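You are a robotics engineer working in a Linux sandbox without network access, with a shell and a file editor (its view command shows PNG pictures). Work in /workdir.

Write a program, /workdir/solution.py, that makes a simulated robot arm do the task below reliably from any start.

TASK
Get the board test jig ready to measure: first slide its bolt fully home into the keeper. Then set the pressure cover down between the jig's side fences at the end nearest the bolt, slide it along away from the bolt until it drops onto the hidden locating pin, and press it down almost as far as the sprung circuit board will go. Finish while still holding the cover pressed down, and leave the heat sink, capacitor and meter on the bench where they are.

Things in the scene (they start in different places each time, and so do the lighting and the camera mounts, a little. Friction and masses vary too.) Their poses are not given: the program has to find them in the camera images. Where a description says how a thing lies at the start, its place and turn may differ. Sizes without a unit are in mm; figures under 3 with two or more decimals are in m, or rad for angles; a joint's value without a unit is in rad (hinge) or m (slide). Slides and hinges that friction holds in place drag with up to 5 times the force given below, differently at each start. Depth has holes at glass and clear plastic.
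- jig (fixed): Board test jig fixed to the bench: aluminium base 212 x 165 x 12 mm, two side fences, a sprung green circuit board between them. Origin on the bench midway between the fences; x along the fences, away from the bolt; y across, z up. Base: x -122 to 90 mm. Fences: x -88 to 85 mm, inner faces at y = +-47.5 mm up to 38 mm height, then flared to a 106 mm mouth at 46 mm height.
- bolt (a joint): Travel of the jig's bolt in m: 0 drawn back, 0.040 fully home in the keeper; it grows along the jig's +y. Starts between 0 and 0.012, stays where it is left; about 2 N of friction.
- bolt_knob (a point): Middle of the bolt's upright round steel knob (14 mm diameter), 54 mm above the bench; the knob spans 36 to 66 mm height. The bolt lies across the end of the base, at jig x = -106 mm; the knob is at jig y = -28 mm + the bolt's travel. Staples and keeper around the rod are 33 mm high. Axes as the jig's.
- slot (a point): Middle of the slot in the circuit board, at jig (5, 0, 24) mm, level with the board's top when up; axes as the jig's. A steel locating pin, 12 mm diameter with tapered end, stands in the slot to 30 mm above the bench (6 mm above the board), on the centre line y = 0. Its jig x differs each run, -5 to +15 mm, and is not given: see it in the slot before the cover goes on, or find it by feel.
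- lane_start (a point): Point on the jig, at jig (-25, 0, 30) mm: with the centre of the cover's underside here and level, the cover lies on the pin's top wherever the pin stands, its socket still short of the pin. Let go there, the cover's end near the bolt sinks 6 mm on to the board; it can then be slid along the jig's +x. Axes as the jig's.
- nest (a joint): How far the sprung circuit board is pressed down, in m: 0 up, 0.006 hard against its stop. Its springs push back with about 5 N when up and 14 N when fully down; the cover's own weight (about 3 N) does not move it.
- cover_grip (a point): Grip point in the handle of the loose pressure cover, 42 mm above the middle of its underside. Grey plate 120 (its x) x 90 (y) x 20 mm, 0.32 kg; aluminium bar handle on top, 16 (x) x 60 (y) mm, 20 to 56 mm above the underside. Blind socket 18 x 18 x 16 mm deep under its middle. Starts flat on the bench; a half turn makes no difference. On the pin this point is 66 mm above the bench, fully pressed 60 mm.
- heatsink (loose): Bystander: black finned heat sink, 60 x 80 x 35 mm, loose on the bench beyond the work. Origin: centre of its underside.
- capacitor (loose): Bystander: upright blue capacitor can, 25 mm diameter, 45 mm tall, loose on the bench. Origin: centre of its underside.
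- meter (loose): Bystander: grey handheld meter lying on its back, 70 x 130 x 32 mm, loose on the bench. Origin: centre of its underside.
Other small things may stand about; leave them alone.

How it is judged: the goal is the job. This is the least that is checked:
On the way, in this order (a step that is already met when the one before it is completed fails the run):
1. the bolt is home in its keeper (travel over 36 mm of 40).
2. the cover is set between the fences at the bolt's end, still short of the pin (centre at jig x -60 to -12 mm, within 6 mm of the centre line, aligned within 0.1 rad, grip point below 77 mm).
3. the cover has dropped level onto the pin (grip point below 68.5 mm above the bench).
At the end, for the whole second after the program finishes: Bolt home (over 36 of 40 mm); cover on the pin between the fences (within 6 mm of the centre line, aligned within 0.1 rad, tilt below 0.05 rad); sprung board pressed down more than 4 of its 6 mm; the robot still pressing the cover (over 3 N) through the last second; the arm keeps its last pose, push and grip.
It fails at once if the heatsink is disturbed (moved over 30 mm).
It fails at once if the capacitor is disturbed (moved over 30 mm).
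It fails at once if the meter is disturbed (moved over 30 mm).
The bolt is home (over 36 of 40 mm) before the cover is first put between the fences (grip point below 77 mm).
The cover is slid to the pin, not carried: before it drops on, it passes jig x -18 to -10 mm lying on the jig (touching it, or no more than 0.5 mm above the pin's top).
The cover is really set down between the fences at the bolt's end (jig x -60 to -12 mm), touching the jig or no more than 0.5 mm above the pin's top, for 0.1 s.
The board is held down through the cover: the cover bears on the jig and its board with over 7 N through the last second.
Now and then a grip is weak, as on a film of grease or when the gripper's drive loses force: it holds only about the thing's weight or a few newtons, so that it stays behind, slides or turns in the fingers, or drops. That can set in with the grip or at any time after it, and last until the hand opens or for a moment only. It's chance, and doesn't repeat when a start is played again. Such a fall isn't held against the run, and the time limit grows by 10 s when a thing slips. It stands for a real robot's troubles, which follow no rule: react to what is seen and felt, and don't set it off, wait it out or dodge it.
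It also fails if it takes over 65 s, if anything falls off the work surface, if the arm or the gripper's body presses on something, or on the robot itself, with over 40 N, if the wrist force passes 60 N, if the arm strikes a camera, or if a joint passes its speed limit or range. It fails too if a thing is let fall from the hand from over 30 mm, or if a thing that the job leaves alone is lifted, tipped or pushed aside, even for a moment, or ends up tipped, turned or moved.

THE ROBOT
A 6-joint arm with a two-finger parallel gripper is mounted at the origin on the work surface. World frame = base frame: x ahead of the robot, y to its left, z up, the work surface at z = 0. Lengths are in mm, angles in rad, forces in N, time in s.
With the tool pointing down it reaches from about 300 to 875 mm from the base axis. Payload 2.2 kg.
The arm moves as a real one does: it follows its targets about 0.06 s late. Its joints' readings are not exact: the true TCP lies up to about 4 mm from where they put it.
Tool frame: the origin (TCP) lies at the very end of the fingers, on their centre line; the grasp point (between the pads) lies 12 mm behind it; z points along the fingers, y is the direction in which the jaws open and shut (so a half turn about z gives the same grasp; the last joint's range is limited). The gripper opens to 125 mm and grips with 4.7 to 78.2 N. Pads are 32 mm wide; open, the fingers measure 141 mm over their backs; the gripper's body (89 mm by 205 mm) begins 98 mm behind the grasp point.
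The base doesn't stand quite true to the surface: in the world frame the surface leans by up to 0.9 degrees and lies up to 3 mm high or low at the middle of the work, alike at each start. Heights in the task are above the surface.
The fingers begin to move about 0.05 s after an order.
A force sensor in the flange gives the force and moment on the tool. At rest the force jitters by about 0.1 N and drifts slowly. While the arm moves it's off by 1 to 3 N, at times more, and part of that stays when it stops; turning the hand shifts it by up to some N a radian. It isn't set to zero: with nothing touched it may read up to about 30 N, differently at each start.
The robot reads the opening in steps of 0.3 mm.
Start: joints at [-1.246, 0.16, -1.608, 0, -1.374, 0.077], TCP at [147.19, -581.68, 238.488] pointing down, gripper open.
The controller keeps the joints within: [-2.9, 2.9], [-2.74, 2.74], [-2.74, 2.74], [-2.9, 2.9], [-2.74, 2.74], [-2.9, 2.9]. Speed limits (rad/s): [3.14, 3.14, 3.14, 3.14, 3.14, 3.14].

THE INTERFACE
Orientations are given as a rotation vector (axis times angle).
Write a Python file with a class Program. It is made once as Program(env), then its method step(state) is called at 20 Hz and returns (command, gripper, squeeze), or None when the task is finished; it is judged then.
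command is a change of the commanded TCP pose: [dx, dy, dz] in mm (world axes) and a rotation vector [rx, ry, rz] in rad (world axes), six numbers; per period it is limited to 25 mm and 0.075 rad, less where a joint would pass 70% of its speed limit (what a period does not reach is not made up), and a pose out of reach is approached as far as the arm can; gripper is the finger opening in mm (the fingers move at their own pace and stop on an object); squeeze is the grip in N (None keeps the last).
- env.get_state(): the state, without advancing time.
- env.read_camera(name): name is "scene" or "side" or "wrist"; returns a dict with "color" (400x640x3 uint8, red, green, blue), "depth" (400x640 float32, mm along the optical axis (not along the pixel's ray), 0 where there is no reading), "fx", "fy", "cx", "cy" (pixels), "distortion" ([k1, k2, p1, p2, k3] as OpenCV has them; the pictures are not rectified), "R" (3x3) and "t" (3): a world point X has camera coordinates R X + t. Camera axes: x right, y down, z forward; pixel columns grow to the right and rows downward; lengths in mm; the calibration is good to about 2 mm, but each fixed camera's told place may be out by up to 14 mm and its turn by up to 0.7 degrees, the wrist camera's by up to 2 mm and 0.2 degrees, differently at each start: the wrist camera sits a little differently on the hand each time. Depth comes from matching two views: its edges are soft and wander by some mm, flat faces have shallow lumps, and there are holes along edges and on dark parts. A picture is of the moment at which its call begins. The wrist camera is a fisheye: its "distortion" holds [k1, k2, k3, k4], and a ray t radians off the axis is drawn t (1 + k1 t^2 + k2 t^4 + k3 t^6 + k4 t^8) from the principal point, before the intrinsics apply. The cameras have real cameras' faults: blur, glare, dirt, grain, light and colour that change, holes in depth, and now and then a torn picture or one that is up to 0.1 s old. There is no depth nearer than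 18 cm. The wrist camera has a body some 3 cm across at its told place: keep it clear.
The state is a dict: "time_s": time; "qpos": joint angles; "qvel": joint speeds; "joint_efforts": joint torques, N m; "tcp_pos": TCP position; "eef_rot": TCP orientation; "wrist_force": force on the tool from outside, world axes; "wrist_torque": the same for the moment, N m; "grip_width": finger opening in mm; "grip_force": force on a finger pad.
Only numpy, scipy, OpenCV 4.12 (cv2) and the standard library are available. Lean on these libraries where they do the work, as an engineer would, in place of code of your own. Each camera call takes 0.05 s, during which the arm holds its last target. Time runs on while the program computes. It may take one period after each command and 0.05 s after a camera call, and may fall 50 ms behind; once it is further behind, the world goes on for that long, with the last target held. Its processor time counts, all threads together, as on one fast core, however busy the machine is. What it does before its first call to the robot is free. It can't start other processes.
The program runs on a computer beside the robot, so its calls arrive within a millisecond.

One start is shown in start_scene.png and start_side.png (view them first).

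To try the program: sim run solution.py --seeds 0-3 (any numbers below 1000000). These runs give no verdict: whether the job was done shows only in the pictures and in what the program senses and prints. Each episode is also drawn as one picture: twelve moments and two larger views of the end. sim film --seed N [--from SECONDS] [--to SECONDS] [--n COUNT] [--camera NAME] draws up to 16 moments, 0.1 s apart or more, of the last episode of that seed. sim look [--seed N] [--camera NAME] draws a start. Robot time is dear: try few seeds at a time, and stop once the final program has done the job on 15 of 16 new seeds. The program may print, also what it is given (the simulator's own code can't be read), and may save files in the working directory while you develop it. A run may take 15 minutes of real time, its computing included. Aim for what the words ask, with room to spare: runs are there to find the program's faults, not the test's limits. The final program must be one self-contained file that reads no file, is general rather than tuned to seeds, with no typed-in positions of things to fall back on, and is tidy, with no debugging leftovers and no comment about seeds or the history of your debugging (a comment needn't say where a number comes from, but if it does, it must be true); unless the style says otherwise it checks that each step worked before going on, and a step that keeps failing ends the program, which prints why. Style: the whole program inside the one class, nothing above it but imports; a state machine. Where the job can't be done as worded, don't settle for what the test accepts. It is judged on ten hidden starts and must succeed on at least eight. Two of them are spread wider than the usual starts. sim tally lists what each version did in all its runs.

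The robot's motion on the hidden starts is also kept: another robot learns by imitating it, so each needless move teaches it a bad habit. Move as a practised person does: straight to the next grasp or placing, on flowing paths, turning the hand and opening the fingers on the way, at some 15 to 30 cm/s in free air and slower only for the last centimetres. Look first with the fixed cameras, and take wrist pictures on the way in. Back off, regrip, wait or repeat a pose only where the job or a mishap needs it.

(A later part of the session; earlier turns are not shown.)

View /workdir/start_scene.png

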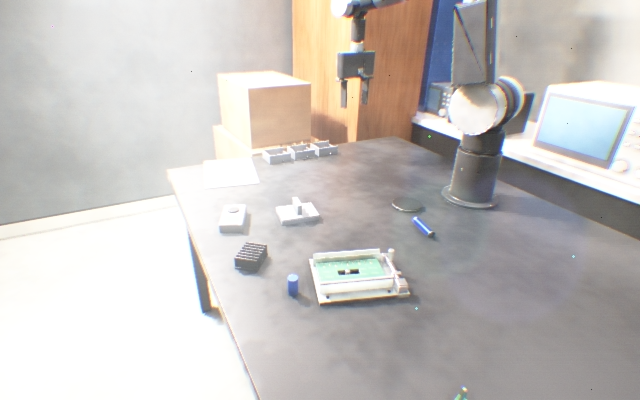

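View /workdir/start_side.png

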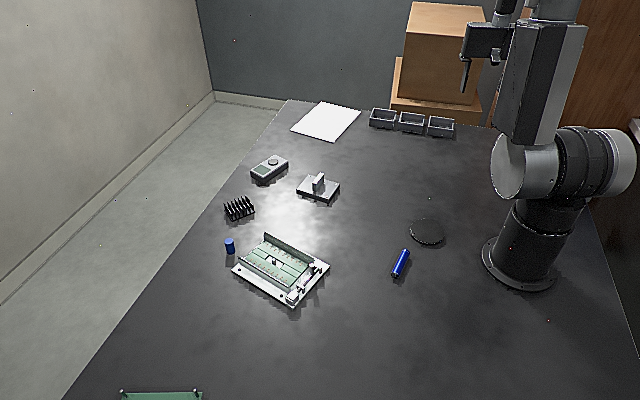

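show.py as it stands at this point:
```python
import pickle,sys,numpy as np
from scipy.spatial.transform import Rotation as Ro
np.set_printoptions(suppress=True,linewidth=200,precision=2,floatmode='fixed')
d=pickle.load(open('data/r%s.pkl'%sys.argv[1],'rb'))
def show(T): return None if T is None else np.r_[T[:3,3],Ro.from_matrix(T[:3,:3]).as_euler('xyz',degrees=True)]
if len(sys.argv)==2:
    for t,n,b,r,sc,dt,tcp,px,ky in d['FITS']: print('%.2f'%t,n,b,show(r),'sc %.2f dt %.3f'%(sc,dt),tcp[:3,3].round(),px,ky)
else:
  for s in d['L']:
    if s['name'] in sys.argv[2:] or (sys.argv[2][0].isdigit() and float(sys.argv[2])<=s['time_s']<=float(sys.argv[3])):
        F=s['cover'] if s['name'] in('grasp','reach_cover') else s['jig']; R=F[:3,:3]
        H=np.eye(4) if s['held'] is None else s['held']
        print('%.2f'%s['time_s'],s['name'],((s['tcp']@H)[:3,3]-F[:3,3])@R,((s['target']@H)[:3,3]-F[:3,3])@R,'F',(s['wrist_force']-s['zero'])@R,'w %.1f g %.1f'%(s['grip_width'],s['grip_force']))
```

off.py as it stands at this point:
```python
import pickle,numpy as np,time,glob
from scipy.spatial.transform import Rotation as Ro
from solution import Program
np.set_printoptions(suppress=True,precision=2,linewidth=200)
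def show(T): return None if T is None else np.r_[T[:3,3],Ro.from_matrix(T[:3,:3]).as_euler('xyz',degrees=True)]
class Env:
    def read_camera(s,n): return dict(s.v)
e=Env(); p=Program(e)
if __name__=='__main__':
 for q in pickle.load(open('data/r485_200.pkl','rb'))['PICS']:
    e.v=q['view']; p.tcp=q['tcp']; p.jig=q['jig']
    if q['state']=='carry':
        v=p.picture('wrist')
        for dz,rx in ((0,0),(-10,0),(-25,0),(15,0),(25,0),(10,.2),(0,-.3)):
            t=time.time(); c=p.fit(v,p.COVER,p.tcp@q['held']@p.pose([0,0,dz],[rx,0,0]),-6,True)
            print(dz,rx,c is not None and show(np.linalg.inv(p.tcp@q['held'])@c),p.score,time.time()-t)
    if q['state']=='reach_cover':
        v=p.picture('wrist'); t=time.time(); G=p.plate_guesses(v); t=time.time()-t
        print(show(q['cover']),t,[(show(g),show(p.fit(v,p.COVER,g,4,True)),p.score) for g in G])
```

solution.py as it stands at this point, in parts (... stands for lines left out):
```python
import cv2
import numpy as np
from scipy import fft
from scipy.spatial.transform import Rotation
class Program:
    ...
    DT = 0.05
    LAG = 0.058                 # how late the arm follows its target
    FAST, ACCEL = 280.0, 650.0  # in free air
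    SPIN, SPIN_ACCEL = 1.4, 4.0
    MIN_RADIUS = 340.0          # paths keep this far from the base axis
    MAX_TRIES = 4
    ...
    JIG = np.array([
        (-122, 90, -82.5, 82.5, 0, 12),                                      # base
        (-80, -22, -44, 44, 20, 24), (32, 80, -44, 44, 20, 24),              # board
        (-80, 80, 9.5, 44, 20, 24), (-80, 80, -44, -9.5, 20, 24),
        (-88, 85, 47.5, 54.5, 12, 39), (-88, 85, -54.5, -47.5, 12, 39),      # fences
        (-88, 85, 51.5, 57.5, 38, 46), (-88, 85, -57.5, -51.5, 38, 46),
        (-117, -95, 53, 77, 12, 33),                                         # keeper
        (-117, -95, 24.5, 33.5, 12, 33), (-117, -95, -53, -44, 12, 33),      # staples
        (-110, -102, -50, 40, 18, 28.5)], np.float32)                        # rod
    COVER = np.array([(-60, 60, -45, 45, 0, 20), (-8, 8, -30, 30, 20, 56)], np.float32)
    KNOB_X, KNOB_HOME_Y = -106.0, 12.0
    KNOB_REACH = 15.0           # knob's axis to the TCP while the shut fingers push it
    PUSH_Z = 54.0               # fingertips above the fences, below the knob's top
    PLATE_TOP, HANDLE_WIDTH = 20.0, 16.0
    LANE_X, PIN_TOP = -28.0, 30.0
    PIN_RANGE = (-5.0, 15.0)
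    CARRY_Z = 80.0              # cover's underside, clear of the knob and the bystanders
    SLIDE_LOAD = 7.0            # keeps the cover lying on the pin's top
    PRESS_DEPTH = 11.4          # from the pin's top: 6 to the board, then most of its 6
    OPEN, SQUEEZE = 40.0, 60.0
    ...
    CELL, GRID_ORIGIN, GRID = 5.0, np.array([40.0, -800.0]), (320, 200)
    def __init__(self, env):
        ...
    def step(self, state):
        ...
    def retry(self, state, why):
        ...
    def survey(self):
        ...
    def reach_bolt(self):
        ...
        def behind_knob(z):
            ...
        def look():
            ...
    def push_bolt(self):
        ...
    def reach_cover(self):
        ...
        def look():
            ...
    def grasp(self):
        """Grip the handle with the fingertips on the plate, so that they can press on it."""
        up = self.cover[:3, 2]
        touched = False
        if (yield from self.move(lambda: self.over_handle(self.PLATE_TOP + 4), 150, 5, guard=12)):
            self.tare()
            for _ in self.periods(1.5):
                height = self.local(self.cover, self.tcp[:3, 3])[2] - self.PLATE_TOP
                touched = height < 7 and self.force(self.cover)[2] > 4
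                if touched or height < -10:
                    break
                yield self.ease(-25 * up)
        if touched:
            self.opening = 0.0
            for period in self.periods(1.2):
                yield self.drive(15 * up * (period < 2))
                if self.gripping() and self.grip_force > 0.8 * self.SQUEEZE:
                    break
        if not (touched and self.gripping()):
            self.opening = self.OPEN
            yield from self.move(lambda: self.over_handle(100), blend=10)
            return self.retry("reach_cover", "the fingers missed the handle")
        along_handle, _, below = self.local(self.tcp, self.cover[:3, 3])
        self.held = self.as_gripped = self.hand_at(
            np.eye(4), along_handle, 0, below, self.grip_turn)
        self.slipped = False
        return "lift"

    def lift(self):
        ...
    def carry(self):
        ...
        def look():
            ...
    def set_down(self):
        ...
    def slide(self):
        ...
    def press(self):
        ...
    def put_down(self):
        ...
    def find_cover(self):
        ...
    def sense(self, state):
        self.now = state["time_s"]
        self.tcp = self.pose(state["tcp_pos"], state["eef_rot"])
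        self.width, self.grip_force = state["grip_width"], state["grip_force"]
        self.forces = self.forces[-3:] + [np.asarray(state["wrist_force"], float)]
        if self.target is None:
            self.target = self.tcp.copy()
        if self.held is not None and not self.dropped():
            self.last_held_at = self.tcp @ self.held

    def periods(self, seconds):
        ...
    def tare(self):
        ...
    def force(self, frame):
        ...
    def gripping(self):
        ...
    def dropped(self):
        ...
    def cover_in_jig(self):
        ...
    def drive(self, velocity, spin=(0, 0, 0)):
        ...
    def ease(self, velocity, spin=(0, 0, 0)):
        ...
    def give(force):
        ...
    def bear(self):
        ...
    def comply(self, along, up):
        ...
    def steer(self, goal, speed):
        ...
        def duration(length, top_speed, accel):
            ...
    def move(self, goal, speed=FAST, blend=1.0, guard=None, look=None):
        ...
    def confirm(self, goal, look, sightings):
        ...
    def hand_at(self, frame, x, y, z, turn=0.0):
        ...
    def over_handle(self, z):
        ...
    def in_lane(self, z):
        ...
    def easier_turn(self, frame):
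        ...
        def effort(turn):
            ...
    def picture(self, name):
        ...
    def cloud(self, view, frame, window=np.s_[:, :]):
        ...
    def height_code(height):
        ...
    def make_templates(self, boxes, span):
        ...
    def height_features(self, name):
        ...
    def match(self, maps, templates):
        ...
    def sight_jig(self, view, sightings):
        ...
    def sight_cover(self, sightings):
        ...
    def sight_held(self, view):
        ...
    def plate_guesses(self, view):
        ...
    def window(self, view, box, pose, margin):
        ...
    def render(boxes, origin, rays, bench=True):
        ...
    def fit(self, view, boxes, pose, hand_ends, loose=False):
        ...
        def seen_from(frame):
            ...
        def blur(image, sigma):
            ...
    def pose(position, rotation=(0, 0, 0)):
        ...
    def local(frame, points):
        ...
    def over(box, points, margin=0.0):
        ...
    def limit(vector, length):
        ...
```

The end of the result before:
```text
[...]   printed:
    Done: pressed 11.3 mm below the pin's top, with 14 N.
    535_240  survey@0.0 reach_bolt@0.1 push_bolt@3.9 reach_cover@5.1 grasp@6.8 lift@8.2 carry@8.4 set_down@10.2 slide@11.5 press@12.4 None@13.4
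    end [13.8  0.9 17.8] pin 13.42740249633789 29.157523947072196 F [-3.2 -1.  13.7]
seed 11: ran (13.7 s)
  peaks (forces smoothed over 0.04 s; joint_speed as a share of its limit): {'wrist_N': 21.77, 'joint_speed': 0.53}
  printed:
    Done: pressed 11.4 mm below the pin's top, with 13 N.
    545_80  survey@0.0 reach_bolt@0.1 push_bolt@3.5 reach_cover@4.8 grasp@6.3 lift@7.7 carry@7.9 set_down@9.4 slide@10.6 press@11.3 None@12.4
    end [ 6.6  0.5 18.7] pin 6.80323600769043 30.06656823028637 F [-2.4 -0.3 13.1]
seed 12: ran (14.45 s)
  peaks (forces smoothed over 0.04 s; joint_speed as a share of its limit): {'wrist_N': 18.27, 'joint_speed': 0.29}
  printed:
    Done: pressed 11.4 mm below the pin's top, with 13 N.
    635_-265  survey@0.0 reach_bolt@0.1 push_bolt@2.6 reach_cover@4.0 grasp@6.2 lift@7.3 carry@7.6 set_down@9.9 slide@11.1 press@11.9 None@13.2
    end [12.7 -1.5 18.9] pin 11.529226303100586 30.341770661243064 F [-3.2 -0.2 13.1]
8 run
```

```bash
cd /workdir; cat > stats.py <<'E'
from off import *
import sys,os
for f in sorted(glob.glob('data/r*'),key=os.path.getmtime)[-int(sys.argv[1]):]:
    d=pickle.load(open(f,'rb')); L=d['L']
    loc=lambda s,H=np.eye(4): p.local(s['jig'],(s['tcp']@H)[:3,3])
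    Fj=lambda s:(s['wrist_force']-s['zero'])@s['jig'][:3,:3]
    by=max(loc(s)[1] for s in L if s['name']=='push_bolt')
    ks=[]
    for q in d['PICS']:
        if q['state']=='carry':
            e.v=q['view']; v=p.picture('wrist'); P=p.cloud(v,L[-1]['jig']).reshape(-1,3); k=P[p.over((-118,-94,-38,24),P)&(abs(P[:,2]-66)<3)]
            ks.append(round(float(np.median(k[:,1])),1) if len(k)>40 else None)
    sl=[s for s in L if s['name']=='slide' and loc(s,s['held'])[0]<-9] or L[-1:]
    H=[s for s in L if s['held'] is not None]
    sh=np.linalg.inv(H[0]['held'])@H[-1]['held']
    print(f[6:-4],'bolt %.1f'%by,ks,'load %.1f..%.1f'%(min(Fj(s)[2] for s in sl),max(Fj(s)[2] for s in sl)),'Fy %.1f'%max(abs(Fj(s)[1]) for s in L if s['name'] in('slide','press','set_down')),'gmin %.0f'%min(s['grip_force'] for s in H),'z %.1f'%H[0]['held'][2,3],show(sh),'n',len(d['FITS']),'sc',np.round([x[4] for x in d['FITS'] if x[2]>2],1),np.round(max(x[4] for x in d['FITS'] if x[2]==2),1),'q6 %.1f'%max(abs(s['qpos'][5]) for s in L))
E
sed -i 's/^    def read_camera(s,n): return dict(s.v)/&\n    def get_state(s): return dict(tcp_pos=p.tcp[:3,3],eef_rot=Ro.from_matrix(p.tcp[:3,:3]).as_rotvec())/; s/^e=Env(); p=Program(e)/&; p.tcp=np.eye(4)/' off.py; python3 stats.py 12;  python3 show.py 545_80 grasp set_down slide
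```

```text
615_-120 bolt -2.7 [None, None] load 7.5..16.5 Fy 4.7 gmin 61 z 20.0 [0. 0. 0. 0. 0. 0.] n 9 sc [0.4 0.5 0.4 0.2] 0.3 q6 1.8
595_-75 bolt -3.8 [14.9, 12.8] load 11.1..17.1 Fy 4.1 gmin 61 z 20.0 [0. 0. 0. 0. 0. 0.] n 9 sc [0.4 0.5 0.8 0.3] 0.2 q6 2.0
660_205 bolt -2.2 [None, 8.8] load 4.9..11.1 Fy 4.3 gmin 37 z 20.0 [0. 0. 0. 0. 0. 0.] n 9 sc [0.5 0.5 0.4 0.4] 0.2 q6 2.2
630_275 bolt -3.6 [None, 10.2] load 10.9..13.8 Fy 3.6 gmin 61 z 20.0 [0. 0. 0. 0. 0. 0.] n 9 sc [0.5 0.5 1.  0.5] 0.2 q6 2.4
545_-255 bolt -1.8 [14.8, 13.4] load 10.8..15.7 Fy 5.3 gmin 64 z 20.9 [-0.   -0.48  0.1   0.03 -0.18 -0.36] n 9 sc [0.5 0.5 1.2 0.5] 0.2 q6 1.8
620_295 bolt -3.2 [None, 10.0] load 6.8..13.8 Fy 3.6 gmin 66 z 20.9 [1.03 0.65 0.14 0.32 0.03 0.05] n 9 sc [0.5 0.5 0.2 0.3] 0.2 q6 1.9
500_-245 bolt -2.3 [11.8, 10.2] load 9.8..15.5 Fy 4.2 gmin 71 z 18.7 [ 0.64  0.94 -0.26  0.3  -0.08  0.26] n 9 sc [0.5 0.5 0.6 0.6] 0.2 q6 1.9
565_250 bolt -1.7 [12.0, 12.7] load 8.8..15.9 Fy 6.0 gmin 50 z 17.8 [-0.1  -1.32 -0.84 -0.48 -0.16  0.2 ] n 9 sc [0.5 0.5 0.6 0.6] 0.3 q6 1.0
610_-125 bolt -1.4 [14.2, 13.7] load 6.8..16.7 Fy 3.9 gmin 68 z 20.0 [-0.29 -0.69  0.09  0.06 -0.13 -0.02] n 9 sc [0.5 0.5 0.8 0.6] 0.2 q6 1.9
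545_80 bolt -1.7 [12.2, 13.1] load 7.8..16.5 Fy 3.2 gmin 64 z 20.8 [-0.33 -0.95 -0.03  0.08 -0.04  0.02] n 9 sc [0.5 0.5 0.6 0.6] 0.2 q6 1.2
535_240 bolt -3.2 [13.1, 13.6] load 10.3..15.1 Fy 5.0 gmin 63 z 18.4 [ 1.92 -0.57 -0.89  0.14 -0.24  0.37] n 9 sc [0.6 0.6 0.7 0.7] 0.3 q6 0.9
635_-265 bolt -3.0 [None, 10.9] load 7.3..14.4 Fy 3.9 gmin 65 z 20.6 [ 0.48  0.56  0.59  0.18 -0.18 -0.24] n 9 sc [0.5 0.5 0.4 0.4] 0.3 q6 1.6
6.35 grasp [ 31.13 -15.26  98.75] [15.96 -7.94 98.51] F [-2.26  2.95  0.40] w 40.0 g 0.0
6.45 grasp [20.39 -8.99 97.92] [10.36 -4.99 95.27] F [-1.62  1.78 -0.04] w 40.0 g 0.0
6.50 grasp [19.58 -8.81 97.62] [ 6.21 -2.84 90.47] F [ 5.62 -1.31  0.97] w 40.0 g 0.0
6.55 grasp [12.46 -7.38 96.24] [ 3.41 -1.49 84.13] F [-0.01 -2.71  2.26] w 40.0 g 0.0
6.60 grasp [ 6.43 -2.99 92.43] [ 1.96 -0.76 76.68] F [-0.39  0.80  2.62] w 40.0 g 0.0
6.65 grasp [ 2.55 -0.52 85.82] [ 1.14 -0.35 69.21] F [-1.58  0.11  1.89] w 40.0 g 0.0
6.70 grasp [ 1.72  0.42 77.55] [ 0.68 -0.12 61.69] F [ 0.05 -0.29 -0.65] w 40.0 g 0.0
6.75 grasp [ 1.33  0.73 69.26] [ 0.42 -0.00 54.12] F [ 0.11 -0.68  1.04] w 40.0 g 0.0
6.80 grasp [ 0.95  0.76 61.81] [ 0.27  0.05 46.56] F [-0.13 -0.38 -0.37] w 40.0 g 0.0
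6.85 grasp [ 0.59  0.52 54.55] [ 0.17  0.05 39.62] F [ 0.23 -0.71  0.83] w 40.0 g 0.0
6.90 grasp [ 0.50  0.34 47.20] [ 0.11  0.04 33.86] F [-0.95 -0.51  1.15] w 40.0 g 0.0
6.95 grasp [ 0.64  0.48 40.02] [ 0.08  0.04 29.71] F [-0.75 -0.80  0.21] w 40.0 g 0.0
7.00 grasp [ 1.15  0.76 33.55] [ 0.08  0.05 27.17] F [-0.05 -0.64 -0.14] w 40.0 g 0.0
7.05 grasp [ 1.60  0.89 28.80] [ 0.08  0.05 25.92] F [ 0.85 -0.00 -0.72] w 40.0 g 0.0
7.10 grasp [ 1.69  1.06 25.99] [ 0.08  0.05 24.67] F [ 0.69  0.76 -0.58] w 40.0 g 0.0
7.15 grasp [ 1.06  0.92 25.24] [ 0.08  0.05 23.42] F [0.72 0.28 0.03] w 40.0 g 0.0
7.20 grasp [-0.03  0.55 25.36] [ 0.08  0.05 22.17] F [0.41 0.44 0.87] w 40.0 g 0.0
7.25 grasp [-0.99  0.15 25.22] [ 0.08  0.05 20.92] F [ 0.24 -0.22  1.23] w 40.0 g 0.0
7.30 grasp [-1.04  0.12 24.21] [ 0.08  0.05 19.67] F [0.32 0.52 0.88] w 40.0 g 0.0
7.35 grasp [-0.87  0.28 22.80] [ 0.08  0.05 18.42] F [0.37 0.16 0.10] w 40.0 g 0.0
7.40 grasp [-0.58  0.48 21.20] [ 0.08  0.05 17.17] F [0.67 0.18 0.46] w 40.0 g 0.0
7.45 grasp [-0.77  0.44 20.75] [ 0.08  0.05 17.92] F [1.68 0.50 4.31] w 40.0 g 1.0
7.50 grasp [-0.94  0.36 20.68] [ 0.08  0.05 18.67] F [ 2.55  0.31 14.23] w 40.0 g 6.9
7.55 grasp [ 0.14  0.53 20.58] [ 0.08  0.05 18.67] F [ 6.45  0.96 15.02] w 34.0 g 7.1
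7.60 grasp [-1.44  0.27 20.69] [ 0.08  0.05 18.67] F [-2.57  1.49  7.58] w 23.0 g 14.1
9.45 set_down [-14.02 -14.57  80.39] [-22.27  -6.00  78.37] F [-1.77  2.37  0.12] w 15.8 g 64.3
9.55 set_down [-20.36  -7.41  79.64] [-24.73  -3.37  74.90] F [-2.98  1.98  0.47] w 15.8 g 64.3
9.60 set_down [-19.66  -6.71  78.44] [-26.02  -1.96  70.87] F [ 2.95 -3.24  1.59] w 15.8 g 64.3
9.65 set_down [-22.08  -3.26  75.67] [-26.77  -1.10  66.88] F [0.42 0.96 1.40] w 15.8 g 64.3
9.70 set_down [-24.83  -1.07  71.32] [-27.26  -0.59  62.87] F [-0.67  0.90  0.63] w 15.8 g 64.3
9.75 set_down [-26.36  -1.46  66.10] [-27.56  -0.34  58.78] F [-0.28 -0.87  0.15] w 15.8 g 64.3
9.80 set_down [-27.92  -1.40  61.06] [-27.77  -0.21  54.64] F [-0.69 -1.31 -0.14] w 15.8 g 64.3
9.85 set_down [-28.42  -1.28  56.59] [-27.90  -0.14  50.48] F [-0.63 -0.95  0.71] w 15.8 g 64.3
9.90 set_down [-28.24  -1.11  52.49] [-27.96  -0.10  46.32] F [-0.20 -1.56  0.34] w 15.8 g 64.3
9.95 set_down [-28.07  -0.78  48.57] [-27.96  -0.10  42.82] F [-0.01  0.25  0.46] w 15.8 g 64.3
10.00 set_down [-28.02  -0.62  44.63] [-27.96  -0.10  39.32] F [ 0.58  1.25 -0.54] w 15.8 g 64.3
10.05 set_down [-28.17  -0.72  40.84] [-27.96  -0.10  36.61] F [ 0.76  0.29 -0.46] w 15.8 g 64.3
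10.10 set_down [-28.34  -0.77  37.35] [-27.96  -0.10  34.77] F [ 0.98  1.50 -0.21] w 15.8 g 64.3
10.15 set_down [-28.52  -0.74  34.37] [-27.96  -0.10  33.68] F [ 1.09  0.99 -0.42] w 15.8 g 64.3
10.20 set_down [-28.90  -0.83  32.22] [-27.96  -0.10  33.08] F [ 0.85  0.14 -0.91] w 15.8 g 64.3
10.25 set_down [-28.97  -0.75  31.14] [-27.96  -0.10  32.48] F [ 0.63  0.28 -0.56] w 15.8 g 64.3
10.30 set_down [-28.65  -0.49  30.83] [-27.96  -0.10  31.88] F [ 0.92  0.29 -0.10] w 15.8 g 64.3
10.35 set_down [-28.14  -0.09  30.80] [-27.96  -0.10  31.28] F [0.98 0.85 0.01] w 15.8 g 64.3
10.40 set_down [-27.71   0.25  30.63] [-27.96  -0.10  30.68] F [0.95 0.87 0.05] w 15.8 g 64.3
10.45 set_down [-27.78   0.24  30.12] [-27.96  -0.10  30.54] F [-0.66  1.12  5.10] w 15.8 g 64.2
10.50 set_down [-27.52   0.43  30.10] [-27.96  -0.10  30.41] F [0.36 0.96 5.25] w 15.8 g 64.3
10.55 set_down [-27.48   0.37  30.08] [-27.96  -0.10  30.40] F [-0.88  0.53  6.94] w 15.8 g 64.3
10.60 slide [-27.48   0.42  30.08] [-26.33  -0.10  30.43] F [-1.07  0.00  7.85] w 15.8 g 64.3
10.65 slide [-27.46   0.42  30.06] [-23.58  -0.10  30.53] F [-1.68  0.02  9.81] w 15.8 g 64.3
10.70 slide [-27.50   0.38  30.01] [-20.83  -0.10  30.86] F [-4.75 -1.22 16.53] w 15.8 g 63.9
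10.75 slide [-25.44   0.94  29.99] [-18.08  -0.10  31.15] F [-4.35 -0.14 15.09] w 15.8 g 63.9
10.80 slide [-21.82   1.45  30.04] [-15.33  -0.10  31.31] F [-1.89  0.63 11.57] w 15.8 g 63.9
10.85 slide [-19.16   1.51  30.04] [-12.58  -0.10  31.46] F [-2.56 -0.02 11.37] w 15.8 g 64.0
10.90 slide [-16.60   1.53  30.07] [-9.83 -0.10 31.60] F [-2.87  0.86 11.08] w 15.8 g 64.0
10.95 slide [-13.97   1.48  30.05] [-7.08 -0.10 31.75] F [-2.03  0.30 11.31] w 15.8 g 64.1
11.00 slide [-11.29   1.41  30.08] [-4.33 -0.10 31.89] F [-2.19  0.81 10.81] w 15.8 g 64.1
11.05 slide [-8.67  1.38 30.10] [-1.58 -0.10 32.02] F [-2.11  0.15 10.78] w 15.8 g 64.1
11.10 slide [-6.02  1.30 30.10] [ 1.17 -0.10 32.11] F [-2.32  0.47  9.57] w 15.8 g 64.2
11.15 slide [-3.33  1.24 30.09] [ 3.25 -0.10 32.17] F [-2.22  0.91  8.83] w 15.8 g 64.2
11.20 slide [-0.63  1.21 30.04] [ 4.75 -0.10 32.21] F [-1.45  0.46  8.14] w 15.8 g 64.1
11.25 slide [ 1.92  1.18 29.75] [ 5.70 -0.10 31.93] F [ 0.37 -0.01  3.18] w 15.8 g 63.9
11.30 slide [ 3.17  0.83 28.75] [ 6.46 -0.10 31.35] F [ 1.79  1.09 -0.67] w 15.8 g 63.7
```

```bash
cd /workdir; python3 - <<'E'
import pickle
for k in ('660_205','565_250'):
    L=pickle.load(open(f'data/r{k}.pkl','rb'))['L']; i=[n for n,s in enumerate(L) if s['held'] is not None][0]
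    print([(round(s['time_s'],2),round(s['grip_width'],1),round(s['grip_force'])) for s in L[i-3:i+6]]); print([round(s['grip_force']) for s in L[i:]])
E
```

```text
[(8.2, 40.0, 9), (8.25, 34.3, 8), (8.3, 23.0, 6), (8.35, 15.8, 67), (8.4, 15.8, 67), (8.45, 15.8, 39), (8.5, 15.8, 37), (8.55, 15.8, 37), (8.6, 15.8, 37)]
[67, 67, 39, 37, 37, 37, 37, 37, 37, 37, 37, 37, 37, 37, 37, 37, 37, 37, 37, 37, 37, 37, 37, 37, 37, 37, 37, 37, 37, 37, 37, 37, 37, 37, 37, 37, 37, 37, 37, 37, 37, 37, 37, 37, 37, 37, 37, 37, 37, 37, 37, 37, 37, 37, 37, 37, 37, 37, 37, 37, 37, 37, 37, 39, 38, 37, 37, 37, 37, 37, 37, 37, 37, 37, 37, 37, 37, 37, 37, 37, 37, 37, 37, 37, 38, 38, 38, 38, 37, 37, 37, 37, 37, 37, 37, 37, 37, 37, 37, 37]
[(8.2, 40.0, 10), (8.25, 34.3, 9), (8.3, 23.0, 7), (8.35, 15.8, 68), (8.4, 15.8, 68), (8.45, 15.8, 52), (8.5, 15.8, 50), (8.55, 15.8, 51), (8.6, 15.8, 51)]
[68, 68, 52, 50, 51, 51, 51, 51, 51, 51, 51, 51, 51, 51, 51, 51, 51, 51, 51, 51, 51, 51, 51, 51, 51, 51, 51, 51, 51, 51, 51, 51, 51, 51, 51, 51, 51, 51, 51, 51, 51, 51, 51, 51, 51, 51, 51, 51, 51, 51, 51, 51, 51, 51, 51, 51, 51, 51, 51, 51, 51, 51, 51, 54, 51, 51, 51, 51, 51, 51, 51, 50, 51, 51, 51, 51, 51, 51, 51, 51, 51, 51, 51, 51, 51, 51, 51, 51, 51, 51, 51, 51, 51, 51, 51]
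```

```bash
cd /workdir; cat > ed.py <<'E'
s=open('solution.py').read()
def rep(a,b):
    global s
    assert s.count(a)==1,a
    s=s.replace(a,b)
rep('''                yield self.drive(15 * up * (period < 2))
                if self.gripping() and self.grip_force > 0.8 * self.SQUEEZE:
''','''                before = self.width
                yield self.drive(20 * up * (period < 2))
                if self.gripping() and before - self.width < 0.7:
''')
rep('''self.width, self.grip_force = state["grip_width"], state["grip_force"]''','''self.width = state["grip_width"]''')
open('solution.py','w').write(s)
E
python3 ed.py
cat > inj.py <<'E'
_Q = Program
class Program(_Q):
    t0=None; over=False
    def step(s, st):
        r=super().step(st)
        if r is None or s.over: return r
        y=abs(s.cover_in_jig()[1]) if s.held is not None else 999
        go={'stay':s.name=='lift','part':s.name=='carry' and y<150,'bench':s.name=='carry' and y<260 and s.tcp[2,3]>90,'fence':s.name=='carry' and y<45,'lane':s.name=='set_down' and s.held is not None and s.cover_in_jig()[2]<65}[MODE]
        if s.t0 is None and go: s.t0=s.now; print('INJECT',MODE,s.now)
        if s.t0 is None: return r
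        dt=s.now-s.t0
        if r[1]>0: s.over=True; return r
        if MODE=='stay': return r[0],17.0,r[2]
        if MODE=='part': return (r[0],16.6,r[2]) if dt<0.04 else r
        return (r[0],19,r[2]) if dt<0.2 else r
E
cat > inj.sh <<'E'
(cat solution.py wrap.py inj.py; echo "MODE='$1'") > devi_$1.py; sim run devi_$1.py --seeds $2
E
sh inj.sh stay 1-1; sh inj.sh part 2-2; sh inj.sh bench 4-4; sh inj.sh fence 5-6
```

```text
seed 1: stopped at 0.00 s: the program stopped with an error, or used up its computing time (0.0 s)
  peaks (forces smoothed over 0.04 s; joint_speed as a share of its limit): {'wrist_N': 0.0, 'joint_speed': 0.0}
  printed:
    Traceback (most recent call last):
      File "/workdir/devi_stay.py", line 708, in __init__
        super().__init__(env)
        ~~~~~~~~~~~~~~~~^^^^^
      File "/workdir/devi_stay.py", line 48, in __init__
        self.jig_templates = self.make_templates(self.JIG, 2 * np.pi)
                             ~~~~~~~~~~~~~~~~~~~^^^^^^^^^^^^^^^^^^^^^
      File "/workdir/devi_stay.py", line 509, in make_templates
        height = np.max([box[5] * self.over(box, points) for box in boxes], axis=0)
                                  ~~~~~~~~~^^^^^^^^^^^^^
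    TypeError: 'bool' object is not callable
1 run
seed 2: stopped at 0.00 s: the program stopped with an error, or used up its computing time (0.0 s)
  peaks (forces smoothed over 0.04 s; joint_speed as a share of its limit): {'wrist_N': 0.0, 'joint_speed': 0.0}
  printed:
    Traceback (most recent call last):
      File "/workdir/devi_part.py", line 708, in __init__
        super().__init__(env)
        ~~~~~~~~~~~~~~~~^^^^^
      File "/workdir/devi_part.py", line 48, in __init__
        self.jig_templates = self.make_templates(self.JIG, 2 * np.pi)
                             ~~~~~~~~~~~~~~~~~~~^^^^^^^^^^^^^^^^^^^^^
      File "/workdir/devi_part.py", line 509, in make_templates
        height = np.max([box[5] * self.over(box, points) for box in boxes], axis=0)
                                  ~~~~~~~~~^^^^^^^^^^^^^
    TypeError: 'bool' object is not callable
1 run
seed 4: stopped at 0.00 s: the program stopped with an error, or used up its computing time (0.0 s)
  peaks (forces smoothed over 0.04 s; joint_speed as a share of its limit): {'wrist_N': 0.0, 'joint_speed': 0.0}
  printed:
    Traceback (most recent call last):
      File "/workdir/devi_bench.py", line 708, in __init__
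        super().__init__(env)
        ~~~~~~~~~~~~~~~~^^^^^
      File "/workdir/devi_bench.py", line 48, in __init__
        self.jig_templates = self.make_templates(self.JIG, 2 * np.pi)
                             ~~~~~~~~~~~~~~~~~~~^^^^^^^^^^^^^^^^^^^^^
      File "/workdir/devi_bench.py", line 509, in make_templates
        height = np.max([box[5] * self.over(box, points) for box in boxes], axis=0)
                                  ~~~~~~~~~^^^^^^^^^^^^^
    TypeError: 'bool' object is not callable
1 run
seed 5: stopped at 0.00 s: the program stopped with an error, or used up its computing time (0.0 s)
  peaks (forces smoothed over 0.04 s; joint_speed as a share of its limit): {'wrist_N': 0.0, 'joint_speed': 0.0}
  printed:
    Traceback (most recent call last):
      File "/workdir/devi_fence.py", line 708, in __init__
        super().__init__(env)
        ~~~~~~~~~~~~~~~~^^^^^
      File "/workdir/devi_fence.py", line 48, in __init__
        self.jig_templates = self.make_templates(self.JIG, 2 * np.pi)
                             ~~~~~~~~~~~~~~~~~~~^^^^^^^^^^^^^^^^^^^^^
      File "/workdir/devi_fence.py", line 509, in make_templates
        height = np.max([box[5] * self.over(box, points) for box in boxes], axis=0)
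                                  ~~~~~~~~~^^^^^^^^^^^^^
    TypeError: 'bool' object is not callable
seed 6: stopped at 0.00 s: the program stopped with an error, or used up its computing time (0.0 s)
  peaks (forces smoothed over 0.04 s; joint_speed as a share of its limit): {'wrist_N': 0.0, 'joint_speed': 0.0}
  printed:
    Traceback (most recent call last):
      File "/workdir/devi_fence.py", line 708, in __init__
        super().__init__(env)
        ~~~~~~~~~~~~~~~~^^^^^
      File "/workdir/devi_fence.py", line 48, in __init__
        self.jig_templates = self.make_templates(self.JIG, 2 * np.pi)
                             ~~~~~~~~~~~~~~~~~~~^^^^^^^^^^^^^^^^^^^^^
      File "/workdir/devi_fence.py", line 509, in make_templates
        height = np.max([box[5] * self.over(box, points) for box in boxes], axis=0)
                                  ~~~~~~~~~^^^^^^^^^^^^^
    TypeError: 'bool' object is not callable
2 run
```

```bash
cd /workdir; sed -i 's/s\.over/s.inj_done/g; s/; over=False/; inj_done=False/' inj.py; sh inj.sh stay 1-1 && sh inj.sh part 2-2; sh inj.sh bench 4-4; sh inj.sh fence 5-6
```

```text
seed 1: ran (15.8 s)
  peaks (forces smoothed over 0.04 s; joint_speed as a share of its limit): {'wrist_N': 50.67, 'joint_speed': 0.26}
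  printed:
    INJECT stay 7.2
    7.5 s, lift: the cover slipped in the fingers; next: put_down.
    Done: pressed 11.4 mm below the pin's top, with 13 N.
    595_-75  survey@0.0 reach_bolt@0.1 push_bolt@2.9 reach_cover@4.0 grasp@5.9 lift@7.2 put_down@7.5 reach_cover@8.2 grasp@8.6 lift@9.6 carry@9.8 set_down@11.7 slide@12.8 press@13.4 None@14.5
    end [-4.7  0.1 18.4] pin -4.886821746826172 29.78690950537766 F [-3.3  1.6 13.5]
seed 1 drawn, picture: /workdir/pics/film_35_1.png
1 run
seed 2: ran (17.85 s)
  peaks (forces smoothed over 0.04 s; joint_speed as a share of its limit): {'wrist_N': 13.92, 'joint_speed': 0.37}
  printed:
    INJECT part 10.0
    10.6 s, carry: the cover slipped in the fingers; next: put_down.
    Done: pressed 11.4 mm below the pin's top, with 14 N.
    660_205  survey@0.0 reach_bolt@0.1 push_bolt@4.0 reach_cover@5.2 grasp@7.0 lift@8.3 carry@8.6 put_down@10.6 reach_cover@11.8 grasp@11.9 lift@12.8 carry@13.0 set_down@13.2 slide@14.7 press@15.4 None@16.6
    end [ 7.3  0.5 18.5] pin 7.931018829345703 29.84607795010786 F [-3.  -1.1 13.6]
seed 2 drawn, picture: /workdir/pics/film_36_2.png
1 run
seed 4: ran (18.8 s)
  peaks (forces smoothed over 0.04 s; joint_speed as a share of its limit): {'wrist_N': 16.79, 'joint_speed': 0.24}
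  printed:
    INJECT bench 10.25
    10.7 s, carry: the cover fell from the fingers; next: find_cover.
    Done: pressed 11.4 mm below the pin's top, with 13 N.
    630_275  survey@0.0 reach_bolt@0.1 push_bolt@4.2 reach_cover@5.4 grasp@7.5 lift@8.7 carry@8.9 find_cover@10.7 reach_cover@11.6 grasp@12.0 lift@13.2 carry@13.4 set_down@14.4 slide@15.7 press@16.4 None@17.5
    end [ 5.8  1.4 19.1] pin 5.942155838012695 30.469259823529836 F [-3.2 -1.  13.2]
seed 4 drawn, picture: /workdir/pics/film_37_4.png
1 run
seed 5: ran (15.45 s)
  peaks (forces smoothed over 0.04 s; joint_speed as a share of its limit): {'wrist_N': 19.25, 'joint_speed': 0.26}
  printed:
    INJECT fence 8.35
    8.6 s, carry: the cover slipped in the fingers; next: put_down.
    Done: pressed 11.5 mm below the pin's top, with 14 N.
    545_-255  survey@0.0 reach_bolt@0.1 push_bolt@2.4 reach_cover@3.7 grasp@5.3 lift@6.7 carry@6.9 put_down@8.6 reach_cover@9.1 grasp@9.2 lift@10.2 carry@10.5 set_down@10.7 slide@12.1 press@13.1 None@14.2
    end [15.  -0.5 18.4] pin 13.6588134765625 29.849960450597308 F [-3.   0.7 13.9]
seed 6: ran (17.0 s)
  peaks (forces smoothed over 0.04 s; joint_speed as a share of its limit): {'wrist_N': 21.76, 'joint_speed': 0.3}
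  printed:
    INJECT fence 10.3
    10.4 s, carry: the cover slipped in the fingers; next: put_down.
    Done: pressed 11.4 mm below the pin's top, with 14 N.
    565_250  survey@0.0 reach_bolt@0.1 push_bolt@3.9 reach_cover@5.2 grasp@7.0 lift@8.4 carry@8.7 put_down@10.4 reach_cover@11.0 grasp@11.2 lift@12.2 carry@12.4 set_down@12.7 slide@14.1 press@14.6 None@15.7
    end [-3.8  0.3 18.3] pin -2.911741256713867 29.710766926374 F [-3.3 -1.2 14.1]
seed 5 drawn, picture: /workdir/pics/film_39_5.png
seed 6 drawn, picture: /workdir/pics/film_39_6.png
2 run
```

```bash
cd /workdir; python3 show.py 595_-75 7.1 9.7 | cut -c1-130; python3 show.py 595_-75 | sed -n 4,9p; python3 show.py 545_-255 8.3 10.8;  python3 show.py 545_-255 | tail -n +5; sim film --seed 5 --from 8.3 --to 11 --n 12 --camera side
```

```text
7.10 grasp [ 0.49  0.24 20.01] [-0.08 -0.10 20.43] F [-1.48 -0.20  8.32] w 23.0 g 3.7
7.15 grasp [ 1.03  0.33 20.02] [-0.08 -0.10 20.43] F [0.49 0.52 8.06] w 15.8 g 63.0
7.20 lift [ 31.28 415.59   3.58] [ 30.05 415.24   5.58] F [ 1.52 -0.29 -3.49] w 15.8 g 62.8
7.25 lift [ 31.24 415.59   3.55] [ 30.05 415.26   8.82] F [ 1.24  0.07 -3.21] w 15.8 g 62.8
7.30 lift [ 30.64 415.39   3.72] [ 30.01 415.27  13.62] F [ 2.74  0.31 -8.49] w 16.7 g 0.0
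7.35 lift [ 27.88 414.59   5.00] [ 29.88 415.26  19.94] F [-0.03 -0.28 -9.94] w 17.0 g 0.3
7.40 lift [ 25.86 413.87   8.80] [ 29.72 415.25  27.72] F [  0.12  -0.70 -10.14] w 17.0 g 0.3
7.45 put_down [ 24.80 415.52   3.74] [ 29.25 416.43  22.37] F [-0.38  0.09  0.64] w 17.0 g 0.0
7.55 put_down [ 29.81 417.65  18.85] [ 29.58 416.18  27.36] F [0.59 0.20 3.81] w 17.0 g 0.1
7.60 put_down [ 29.92 417.58  22.13] [ 29.76 416.05  30.50] F [0.69 0.70 0.47] w 17.0 g 0.0
7.65 put_down [ 28.46 416.74  26.17] [ 29.80 415.95  31.96] F [-2.22 -1.22  1.46] w 17.0 g 0.0
7.70 put_down [ 29.78 417.11  30.46] [ 29.88 415.91  31.85] F [-0.63 -0.10  3.08] w 17.0 g 0.0
7.75 put_down [ 31.22 417.37  33.05] [ 29.97 415.89  30.17] F [-0.22 -0.23  3.93] w 17.0 g 0.0
7.80 put_down [ 31.34 417.12  33.08] [ 30.04 415.86  26.85] F [0.05 0.33 3.48] w 17.0 g 0.0
7.85 put_down [ 30.12 416.57  31.59] [ 30.05 415.82  21.90] F [-2.20  0.23  2.49] w 17.0 g 0.0
7.90 put_down [ 31.15 416.68  29.07] [ 30.11 415.79  16.98] F [-0.71  0.20  3.29] w 17.0 g 0.0
7.95 put_down [ 32.60 415.33  58.38] [ 30.92 414.40  48.53] F [-7.35  0.48 29.16] w 17.0 g 13.4
8.00 put_down [ 32.79 415.36  58.10] [ 30.92 414.40  48.53] F [-12.22   0.39  56.73] w 17.0 g 27.7
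8.05 put_down [ 35.70 415.20  58.13] [ 30.91 414.39  50.53] F [-3.84 -0.46 51.06] w 23.0 g 24.6
8.10 put_down [ 40.52 414.92  58.50] [ 30.90 414.39  52.53] F [ 3.19 -2.86 42.10] w 33.1 g 18.4
8.15 put_down [ 42.63 414.83  58.78] [ 30.88 414.39  54.53] F [ 8.05 -3.34 29.41] w 37.4 g 11.6
8.20 put_down [ 41.73 415.06  58.87] [ 30.87 414.39  56.53] F [ 5.74 -0.04 23.18] w 39.2 g 9.4
8.25 reach_cover [15.65  0.37 55.18] [ 5.95 -0.91 54.03] F [ 3.74  1.00 15.27] w 39.7 g 5.7
8.35 reach_cover [11.90 -0.31 55.11] [ 3.61 -0.50 54.64] F [ 2.24  0.66 11.45] w 40.0 g 4.4
8.40 reach_cover [15.39  0.17 55.23] [ 4.76  0.19 54.96] F [6.20 1.32 4.94] w 40.0 g 0.7
8.50 reach_cover [ 5.96 -0.96 52.43] [ 2.68  0.07 55.02] F [-1.22  1.12  0.87] w 40.0 g 0.0
8.55 grasp [ 4.39 -1.96 52.42] [ 1.70 -0.06 53.45] F [-1.21 -1.01 -3.07] w 40.0 g 0.0
8.65 grasp [ 0.50 -1.04 53.38] [ 0.90 -0.03 50.30] F [-3.76  0.27 -2.63] w 40.0 g 0.0
8.70 grasp [ 1.50 -0.80 53.19] [ 0.52 -0.02 45.59] F [-1.79 -1.33 -1.94] w 40.0 g 0.0
8.75 grasp [ 1.36  0.12 51.32] [ 0.32  0.01 39.31] F [-2.24 -0.58 -1.48] w 40.0 g 0.0
8.80 grasp [ 1.11  0.82 47.37] [ 0.20  0.04 33.66] F [-2.72 -0.33 -1.41] w 40.0 g 0.0
8.85 grasp [ 0.97  0.63 41.10] [ 0.14  0.04 29.64] F [-1.63 -0.83 -1.65] w 40.0 g 0.0
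8.90 grasp [-0.55 -0.11 33.68] [ 0.05  0.02 27.15] F [-2.62 -0.78 -4.28] w 40.0 g 0.0
8.95 grasp [-2.75 -1.03 27.36] [ 0.05  0.02 25.90] F [-0.70  0.10 -2.09] w 40.0 g 0.0
9.00 grasp [-3.67 -1.54 23.75] [ 0.05  0.02 24.65] F [-0.58 -0.45 -1.67] w 40.0 g 0.0
9.05 grasp [-3.03 -1.31 22.78] [ 0.05  0.02 23.40] F [ 0.02 -0.26 -0.74] w 40.0 g 0.0
9.10 grasp [-1.43 -0.72 22.94] [ 0.05  0.02 22.15] F [ 0.25 -0.06  0.54] w 40.0 g 0.0
9.15 grasp [-0.58 -0.43 22.62] [ 0.05  0.02 20.90] F [ 0.58 -0.06  1.18] w 40.0 g 0.0
9.20 grasp [-0.74 -0.47 21.54] [ 0.05  0.02 19.65] F [ 0.04 -0.05  0.57] w 40.0 g 0.0
9.25 grasp [-0.55 -0.39 20.48] [ 0.05  0.02 18.40] F [0.34 0.06 0.41] w 40.0 g 0.0
9.30 grasp [-0.28 -0.25 19.90] [ 0.05  0.02 19.40] F [-1.67 -0.38  5.26] w 40.0 g 2.0
9.35 grasp [-0.08 -0.12 19.84] [ 0.05  0.02 20.40] F [-2.87 -0.57 12.07] w 40.0 g 5.7
9.40 grasp [ 0.19 -0.05 19.82] [ 0.05  0.02 20.40] F [-2.25  0.08 11.30] w 34.0 g 5.8
9.45 grasp [ 0.10  0.04 19.91] [ 0.05  0.02 20.40] F [-1.19 -0.16  6.84] w 23.0 g 3.2
9.50 grasp [ 0.56  0.17 19.88] [ 0.05  0.02 20.40] F [0.28 0.74 4.59] w 15.8 g 63.3
9.55 lift [ 20.33 415.83   3.64] [ 19.72 415.70   5.74] F [ 1.95 -0.09 -3.29] w 15.8 g 63.3
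9.60 lift [ 20.36 415.80   3.64] [ 19.71 415.72   8.98] F [ 1.48  0.24 -2.73] w 15.8 g 63.3
9.65 lift [ 19.56 415.55   3.68] [ 19.66 415.72  13.76] F [  2.90  -0.06 -10.30] w 15.8 g 62.8
9.70 lift [ 16.01 414.49   4.56] [ 19.49 415.70  20.05] F [  0.24  -0.39 -12.23] w 15.8 g 62.9
5.90 reach_cover 2 [495.15 324.84   5.95   0.26  -0.00  13.14] sc 0.19 dt 0.012 [495.00 293.00 103.00] -4.886821746826172 -24.73272132873535
7.45 lift 2 [490.11 323.08   6.15   0.17  -0.01  13.13] sc 0.18 dt 0.020 [491.00 322.00  38.00] -4.886821746826172 -24.73272132873535
8.25 reach_cover 2 [489.41 323.62   6.06   0.26  -0.03  13.01] sc 0.14 dt 0.016 [505.00 327.00  61.00] -4.886821746826172 -24.73272132873535
8.40 reach_cover 2 [485.39 321.89   6.06   0.29   0.02  13.01] sc 0.14 dt 0.016 [500.00 325.00  61.00] -4.886821746826172 -24.73272132873535
8.55 reach_cover 2 [485.11 321.87   6.07   0.22  -0.00  13.24] sc 0.15 dt 0.015 [490.00 321.00  58.00] -4.886821746826172 -24.73272132873535
9.80 lift 2 [478.19 317.75  17.14  -0.17   0.61  13.42] sc 0.18 dt 0.024 [480.00 318.00  37.00] -4.886821746826172 -24.73272132873535
8.35 carry [-15.61  41.96  80.04] [-19.95  28.74  79.86] F [-0.17 -6.42  1.63] w 15.8 g 63.2
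8.40 carry [-15.94  41.29  79.75] [-22.03  21.22  79.92] F [ 3.06  8.23 -0.03] w 15.8 g 63.2
8.45 carry [-18.22  31.67  80.55] [-23.82  14.74  79.98] F [0.88 0.86 4.36] w 17.9 g 0.0
8.50 carry [-20.17  21.25  81.28] [-25.32   9.22  80.03] F [-0.78 -1.85  6.49] w 18.7 g 1.7
8.55 put_down [-17.53  29.18  40.03] [-22.71  18.79  38.04] F [-0.21 -0.44  0.93] w 18.7 g 0.0
8.65 put_down [-20.57  20.01  39.30] [-24.02  15.16  37.43] F [-0.73 -4.39  1.09] w 19.0 g 0.0
8.70 put_down [-20.72  18.83  38.37] [-25.00  12.72  36.77] F [ 2.07 -0.16  0.94] w 13.0 g 0.0
8.75 put_down [-27.55   1.15  99.83] [-29.03   2.34  99.93] F [ 0.68 -4.19  0.88] w 4.9 g 0.0
8.80 put_down [-29.78  -0.52  98.87] [-29.03   2.34  99.93] F [-0.22 -6.42  0.87] w 1.7 g 0.0
8.85 put_down [-30.39   5.26  98.24] [-29.03   2.34 101.93] F [-0.65  4.06  0.31] w 7.8 g 0.0
8.90 put_down [-29.85   3.93  98.51] [-29.03   2.34 103.93] F [ 0.67 -2.81  1.07] w 18.7 g 0.0
8.95 put_down [-30.16   2.55  99.05] [-29.03   2.34 105.93] F [-0.89 -4.40  0.54] w 31.1 g 0.0
9.00 put_down [-30.31   3.85 100.30] [-29.03   2.34 107.93] F [-0.33 -0.79 -0.16] w 36.9 g 0.0
9.05 reach_cover [ 4.21 -5.33 75.54] [ 1.89 -3.31 80.74] F [0.54 2.37 0.97] w 38.9 g 0.0
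9.15 reach_cover [ 2.26 -5.02 79.35] [ 0.97 -1.96 79.37] F [-0.82  1.43  2.46] w 39.7 g 0.0
9.20 grasp [ 1.97 -5.06 79.23] [-0.65 -1.26 76.29] F [ 0.39 -0.69  0.18] w 40.0 g 0.0
9.30 grasp [ 1.15 -0.15 78.61] [-1.44 -0.67 71.67] F [2.76 4.34 1.88] w 40.0 g 0.0
9.35 grasp [-2.00 -1.58 76.49] [-1.73 -0.42 65.49] F [-2.31 -2.78  0.97] w 40.0 g 0.0
9.40 grasp [-2.72  0.49 72.92] [-1.65 -0.21 58.00] F [0.17 1.60 0.56] w 40.0 g 0.0
9.45 grasp [-2.46  2.07 67.36] [-1.39 -0.04 50.55] F [1.30 2.45 0.58] w 40.0 g 0.0
9.50 grasp [-2.51  1.75 60.32] [-1.06  0.04 43.12] F [0.00 1.49 0.33] w 40.0 g 0.0
9.55 grasp [-1.87  1.77 52.23] [-0.73  0.08 36.79] F [ 0.08  1.41 -0.42] w 40.0 g 0.0
9.60 grasp [-0.67  1.49 44.02] [-0.42  0.09 31.59] F [0.13 2.18 0.14] w 40.0 g 0.0
9.65 grasp [ 0.24  0.99 36.66] [-0.18  0.08 27.96] F [-0.39  1.37 -0.46] w 40.0 g 0.0
9.70 grasp [ 1.08  0.57 30.58] [-0.14  0.08 26.01] F [ 0.01 -0.67 -0.47] w 40.0 g 0.0
9.75 grasp [ 1.84  0.44 26.17] [-0.14  0.08 24.76] F [ 0.19  0.17 -1.12] w 40.0 g 0.0
9.80 grasp [ 2.12  0.38 23.77] [-0.14  0.08 23.51] F [ 0.60 -0.07 -0.84] w 40.0 g 0.0
9.85 grasp [ 1.48  0.54 22.92] [-0.14  0.08 22.26] F [ 0.62 -0.32  0.25] w 40.0 g 0.0
9.90 grasp [ 0.34  0.84 22.56] [-0.14  0.08 21.01] F [ 0.40 -0.60  0.72] w 40.0 g 0.0
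9.95 grasp [-0.18  0.97 21.79] [-0.14  0.08 19.76] F [ 0.18 -0.13  0.38] w 40.0 g 0.0
10.00 grasp [-0.04  0.99 20.60] [-0.14  0.08 20.76] F [ 0.34 -0.61  5.47] w 40.0 g 3.2
10.05 grasp [-0.06  0.98 20.49] [-0.14  0.08 21.76] F [ 1.91 -1.53 10.10] w 40.0 g 4.7
10.10 grasp [-0.04  1.13 20.50] [-0.14  0.08 21.76] F [ 1.82 -0.05  9.84] w 34.0 g 4.6
10.15 grasp [ 0.65  1.21 20.61] [-0.14  0.08 21.76] F [-0.20  0.58  7.04] w 23.0 g 3.9
10.20 grasp [-0.18  0.89 20.70] [-0.14  0.08 21.76] F [-0.35  0.27  3.27] w 15.8 g 65.1
10.25 lift [-20.65  -2.24  27.73] [-20.83  -1.44  30.39] F [ 1.01  0.27 -2.32] w 15.8 g 65.1
10.30 lift [-20.67  -2.26  27.72] [-20.85  -1.45  33.59] F [ 0.77 -0.21 -2.62] w 15.8 g 65.1
10.35 lift [-20.97  -2.11  27.94] [-20.88  -1.46  38.35] F [ 1.98 -0.44 -7.65] w 15.8 g 64.0
10.40 lift [-23.90  -0.95  28.73] [-21.02  -1.43  44.62] F [  0.11   0.18 -11.19] w 15.8 g 63.3
10.45 lift [-27.25   0.24  31.58] [-21.23  -1.37  52.29] F [ -1.97   1.59 -12.08] w 15.8 g 63.3
10.50 carry [-25.99   0.63  46.67] [-23.51  -0.53  60.14] F [-1.14  0.80 -1.18] w 15.8 g 63.3
10.65 carry [-17.27  -1.28  55.82] [-25.18  -0.33  66.82] F [ 6.37 -1.18  2.21] w 15.8 g 63.3
10.70 set_down [-25.29   0.29  56.32] [-26.48  -0.19  71.46] F [-2.19 -0.84 -2.25] w 15.8 g 63.3
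10.80 set_down [-24.67   0.34  66.76] [-27.22  -0.06  74.70] F [ 6.43 -0.76  2.77] w 15.8 g 63.2
6.90 lift 2 [636.96  78.17  11.62   0.40  -0.58 142.69] sc 0.16 dt 0.020 [637.00  78.00  33.00] 13.6588134765625 -24.183887481689453
8.25 carry 2 [ 535.89 -193.68   80.60    0.06   -0.10  168.95] sc 0.19 dt 0.023 [ 536.00 -193.00  101.00] 13.6588134765625 -24.183887481689453
8.25 carry 13 [ 537.46 -254.80    0.23    0.06    0.22   -9.00] sc 1.22 dt 0.022 [ 536.00 -193.00  101.00] 13.6588134765625 -24.183887481689453
8.55 carry 2 [ 525.08 -223.29   40.19  -19.47    0.03  165.76] sc 0.36 dt 0.016 [ 518.00 -236.00  103.00] 13.6588134765625 -24.183887481689453
8.55 carry 13 [ 537.59 -254.85    0.08   -0.04    0.32   -9.03] sc 0.50 dt 0.024 [ 518.00 -236.00  103.00] 13.6588134765625 -24.183887481689453
9.05 reach_cover 2 [ 516.67 -253.83   27.90    0.05    3.45  170.73] sc 0.24 dt 0.016 [ 509.00 -247.00  103.00] 13.6588134765625 -24.183887481689453
9.20 reach_cover 2 [ 516.77 -253.79   27.91   -0.04    3.50  170.78] sc 0.28 dt 0.016 [ 511.00 -248.00  107.00] 13.6588134765625 -24.183887481689453
10.50 lift 2 [ 510.55 -249.29   37.69   -0.29    2.80  170.31] sc 0.26 dt 0.020 [ 509.00 -251.00   59.00] 13.6588134765625 -24.183887481689453
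10.50 carry 2 [ 512.55 -250.00   46.62   -0.23    3.04  170.40] sc 0.19 dt 0.016 [ 511.00 -252.00   67.00] 13.6588134765625 -24.183887481689453
10.50 carry 13 [ 537.87 -254.62   -0.19    0.06    0.32   -9.05] sc 0.49 dt 0.024 [ 511.00 -252.00   67.00] 13.6588134765625 -24.183887481689453
10.70 carry 2 [ 513.21 -250.40   56.27   -0.15    2.75  170.34] sc 0.17 dt 0.016 [ 512.00 -252.00   77.00] 13.6588134765625 -24.183887481689453
10.70 carry 13 [ 537.83 -254.58   -0.20    0.07    0.33   -9.12] sc 0.49 dt 0.028 [ 512.00 -252.00   77.00] 13.6588134765625 -24.183887481689453
picture: /workdir/pics/part_0_5.png
```

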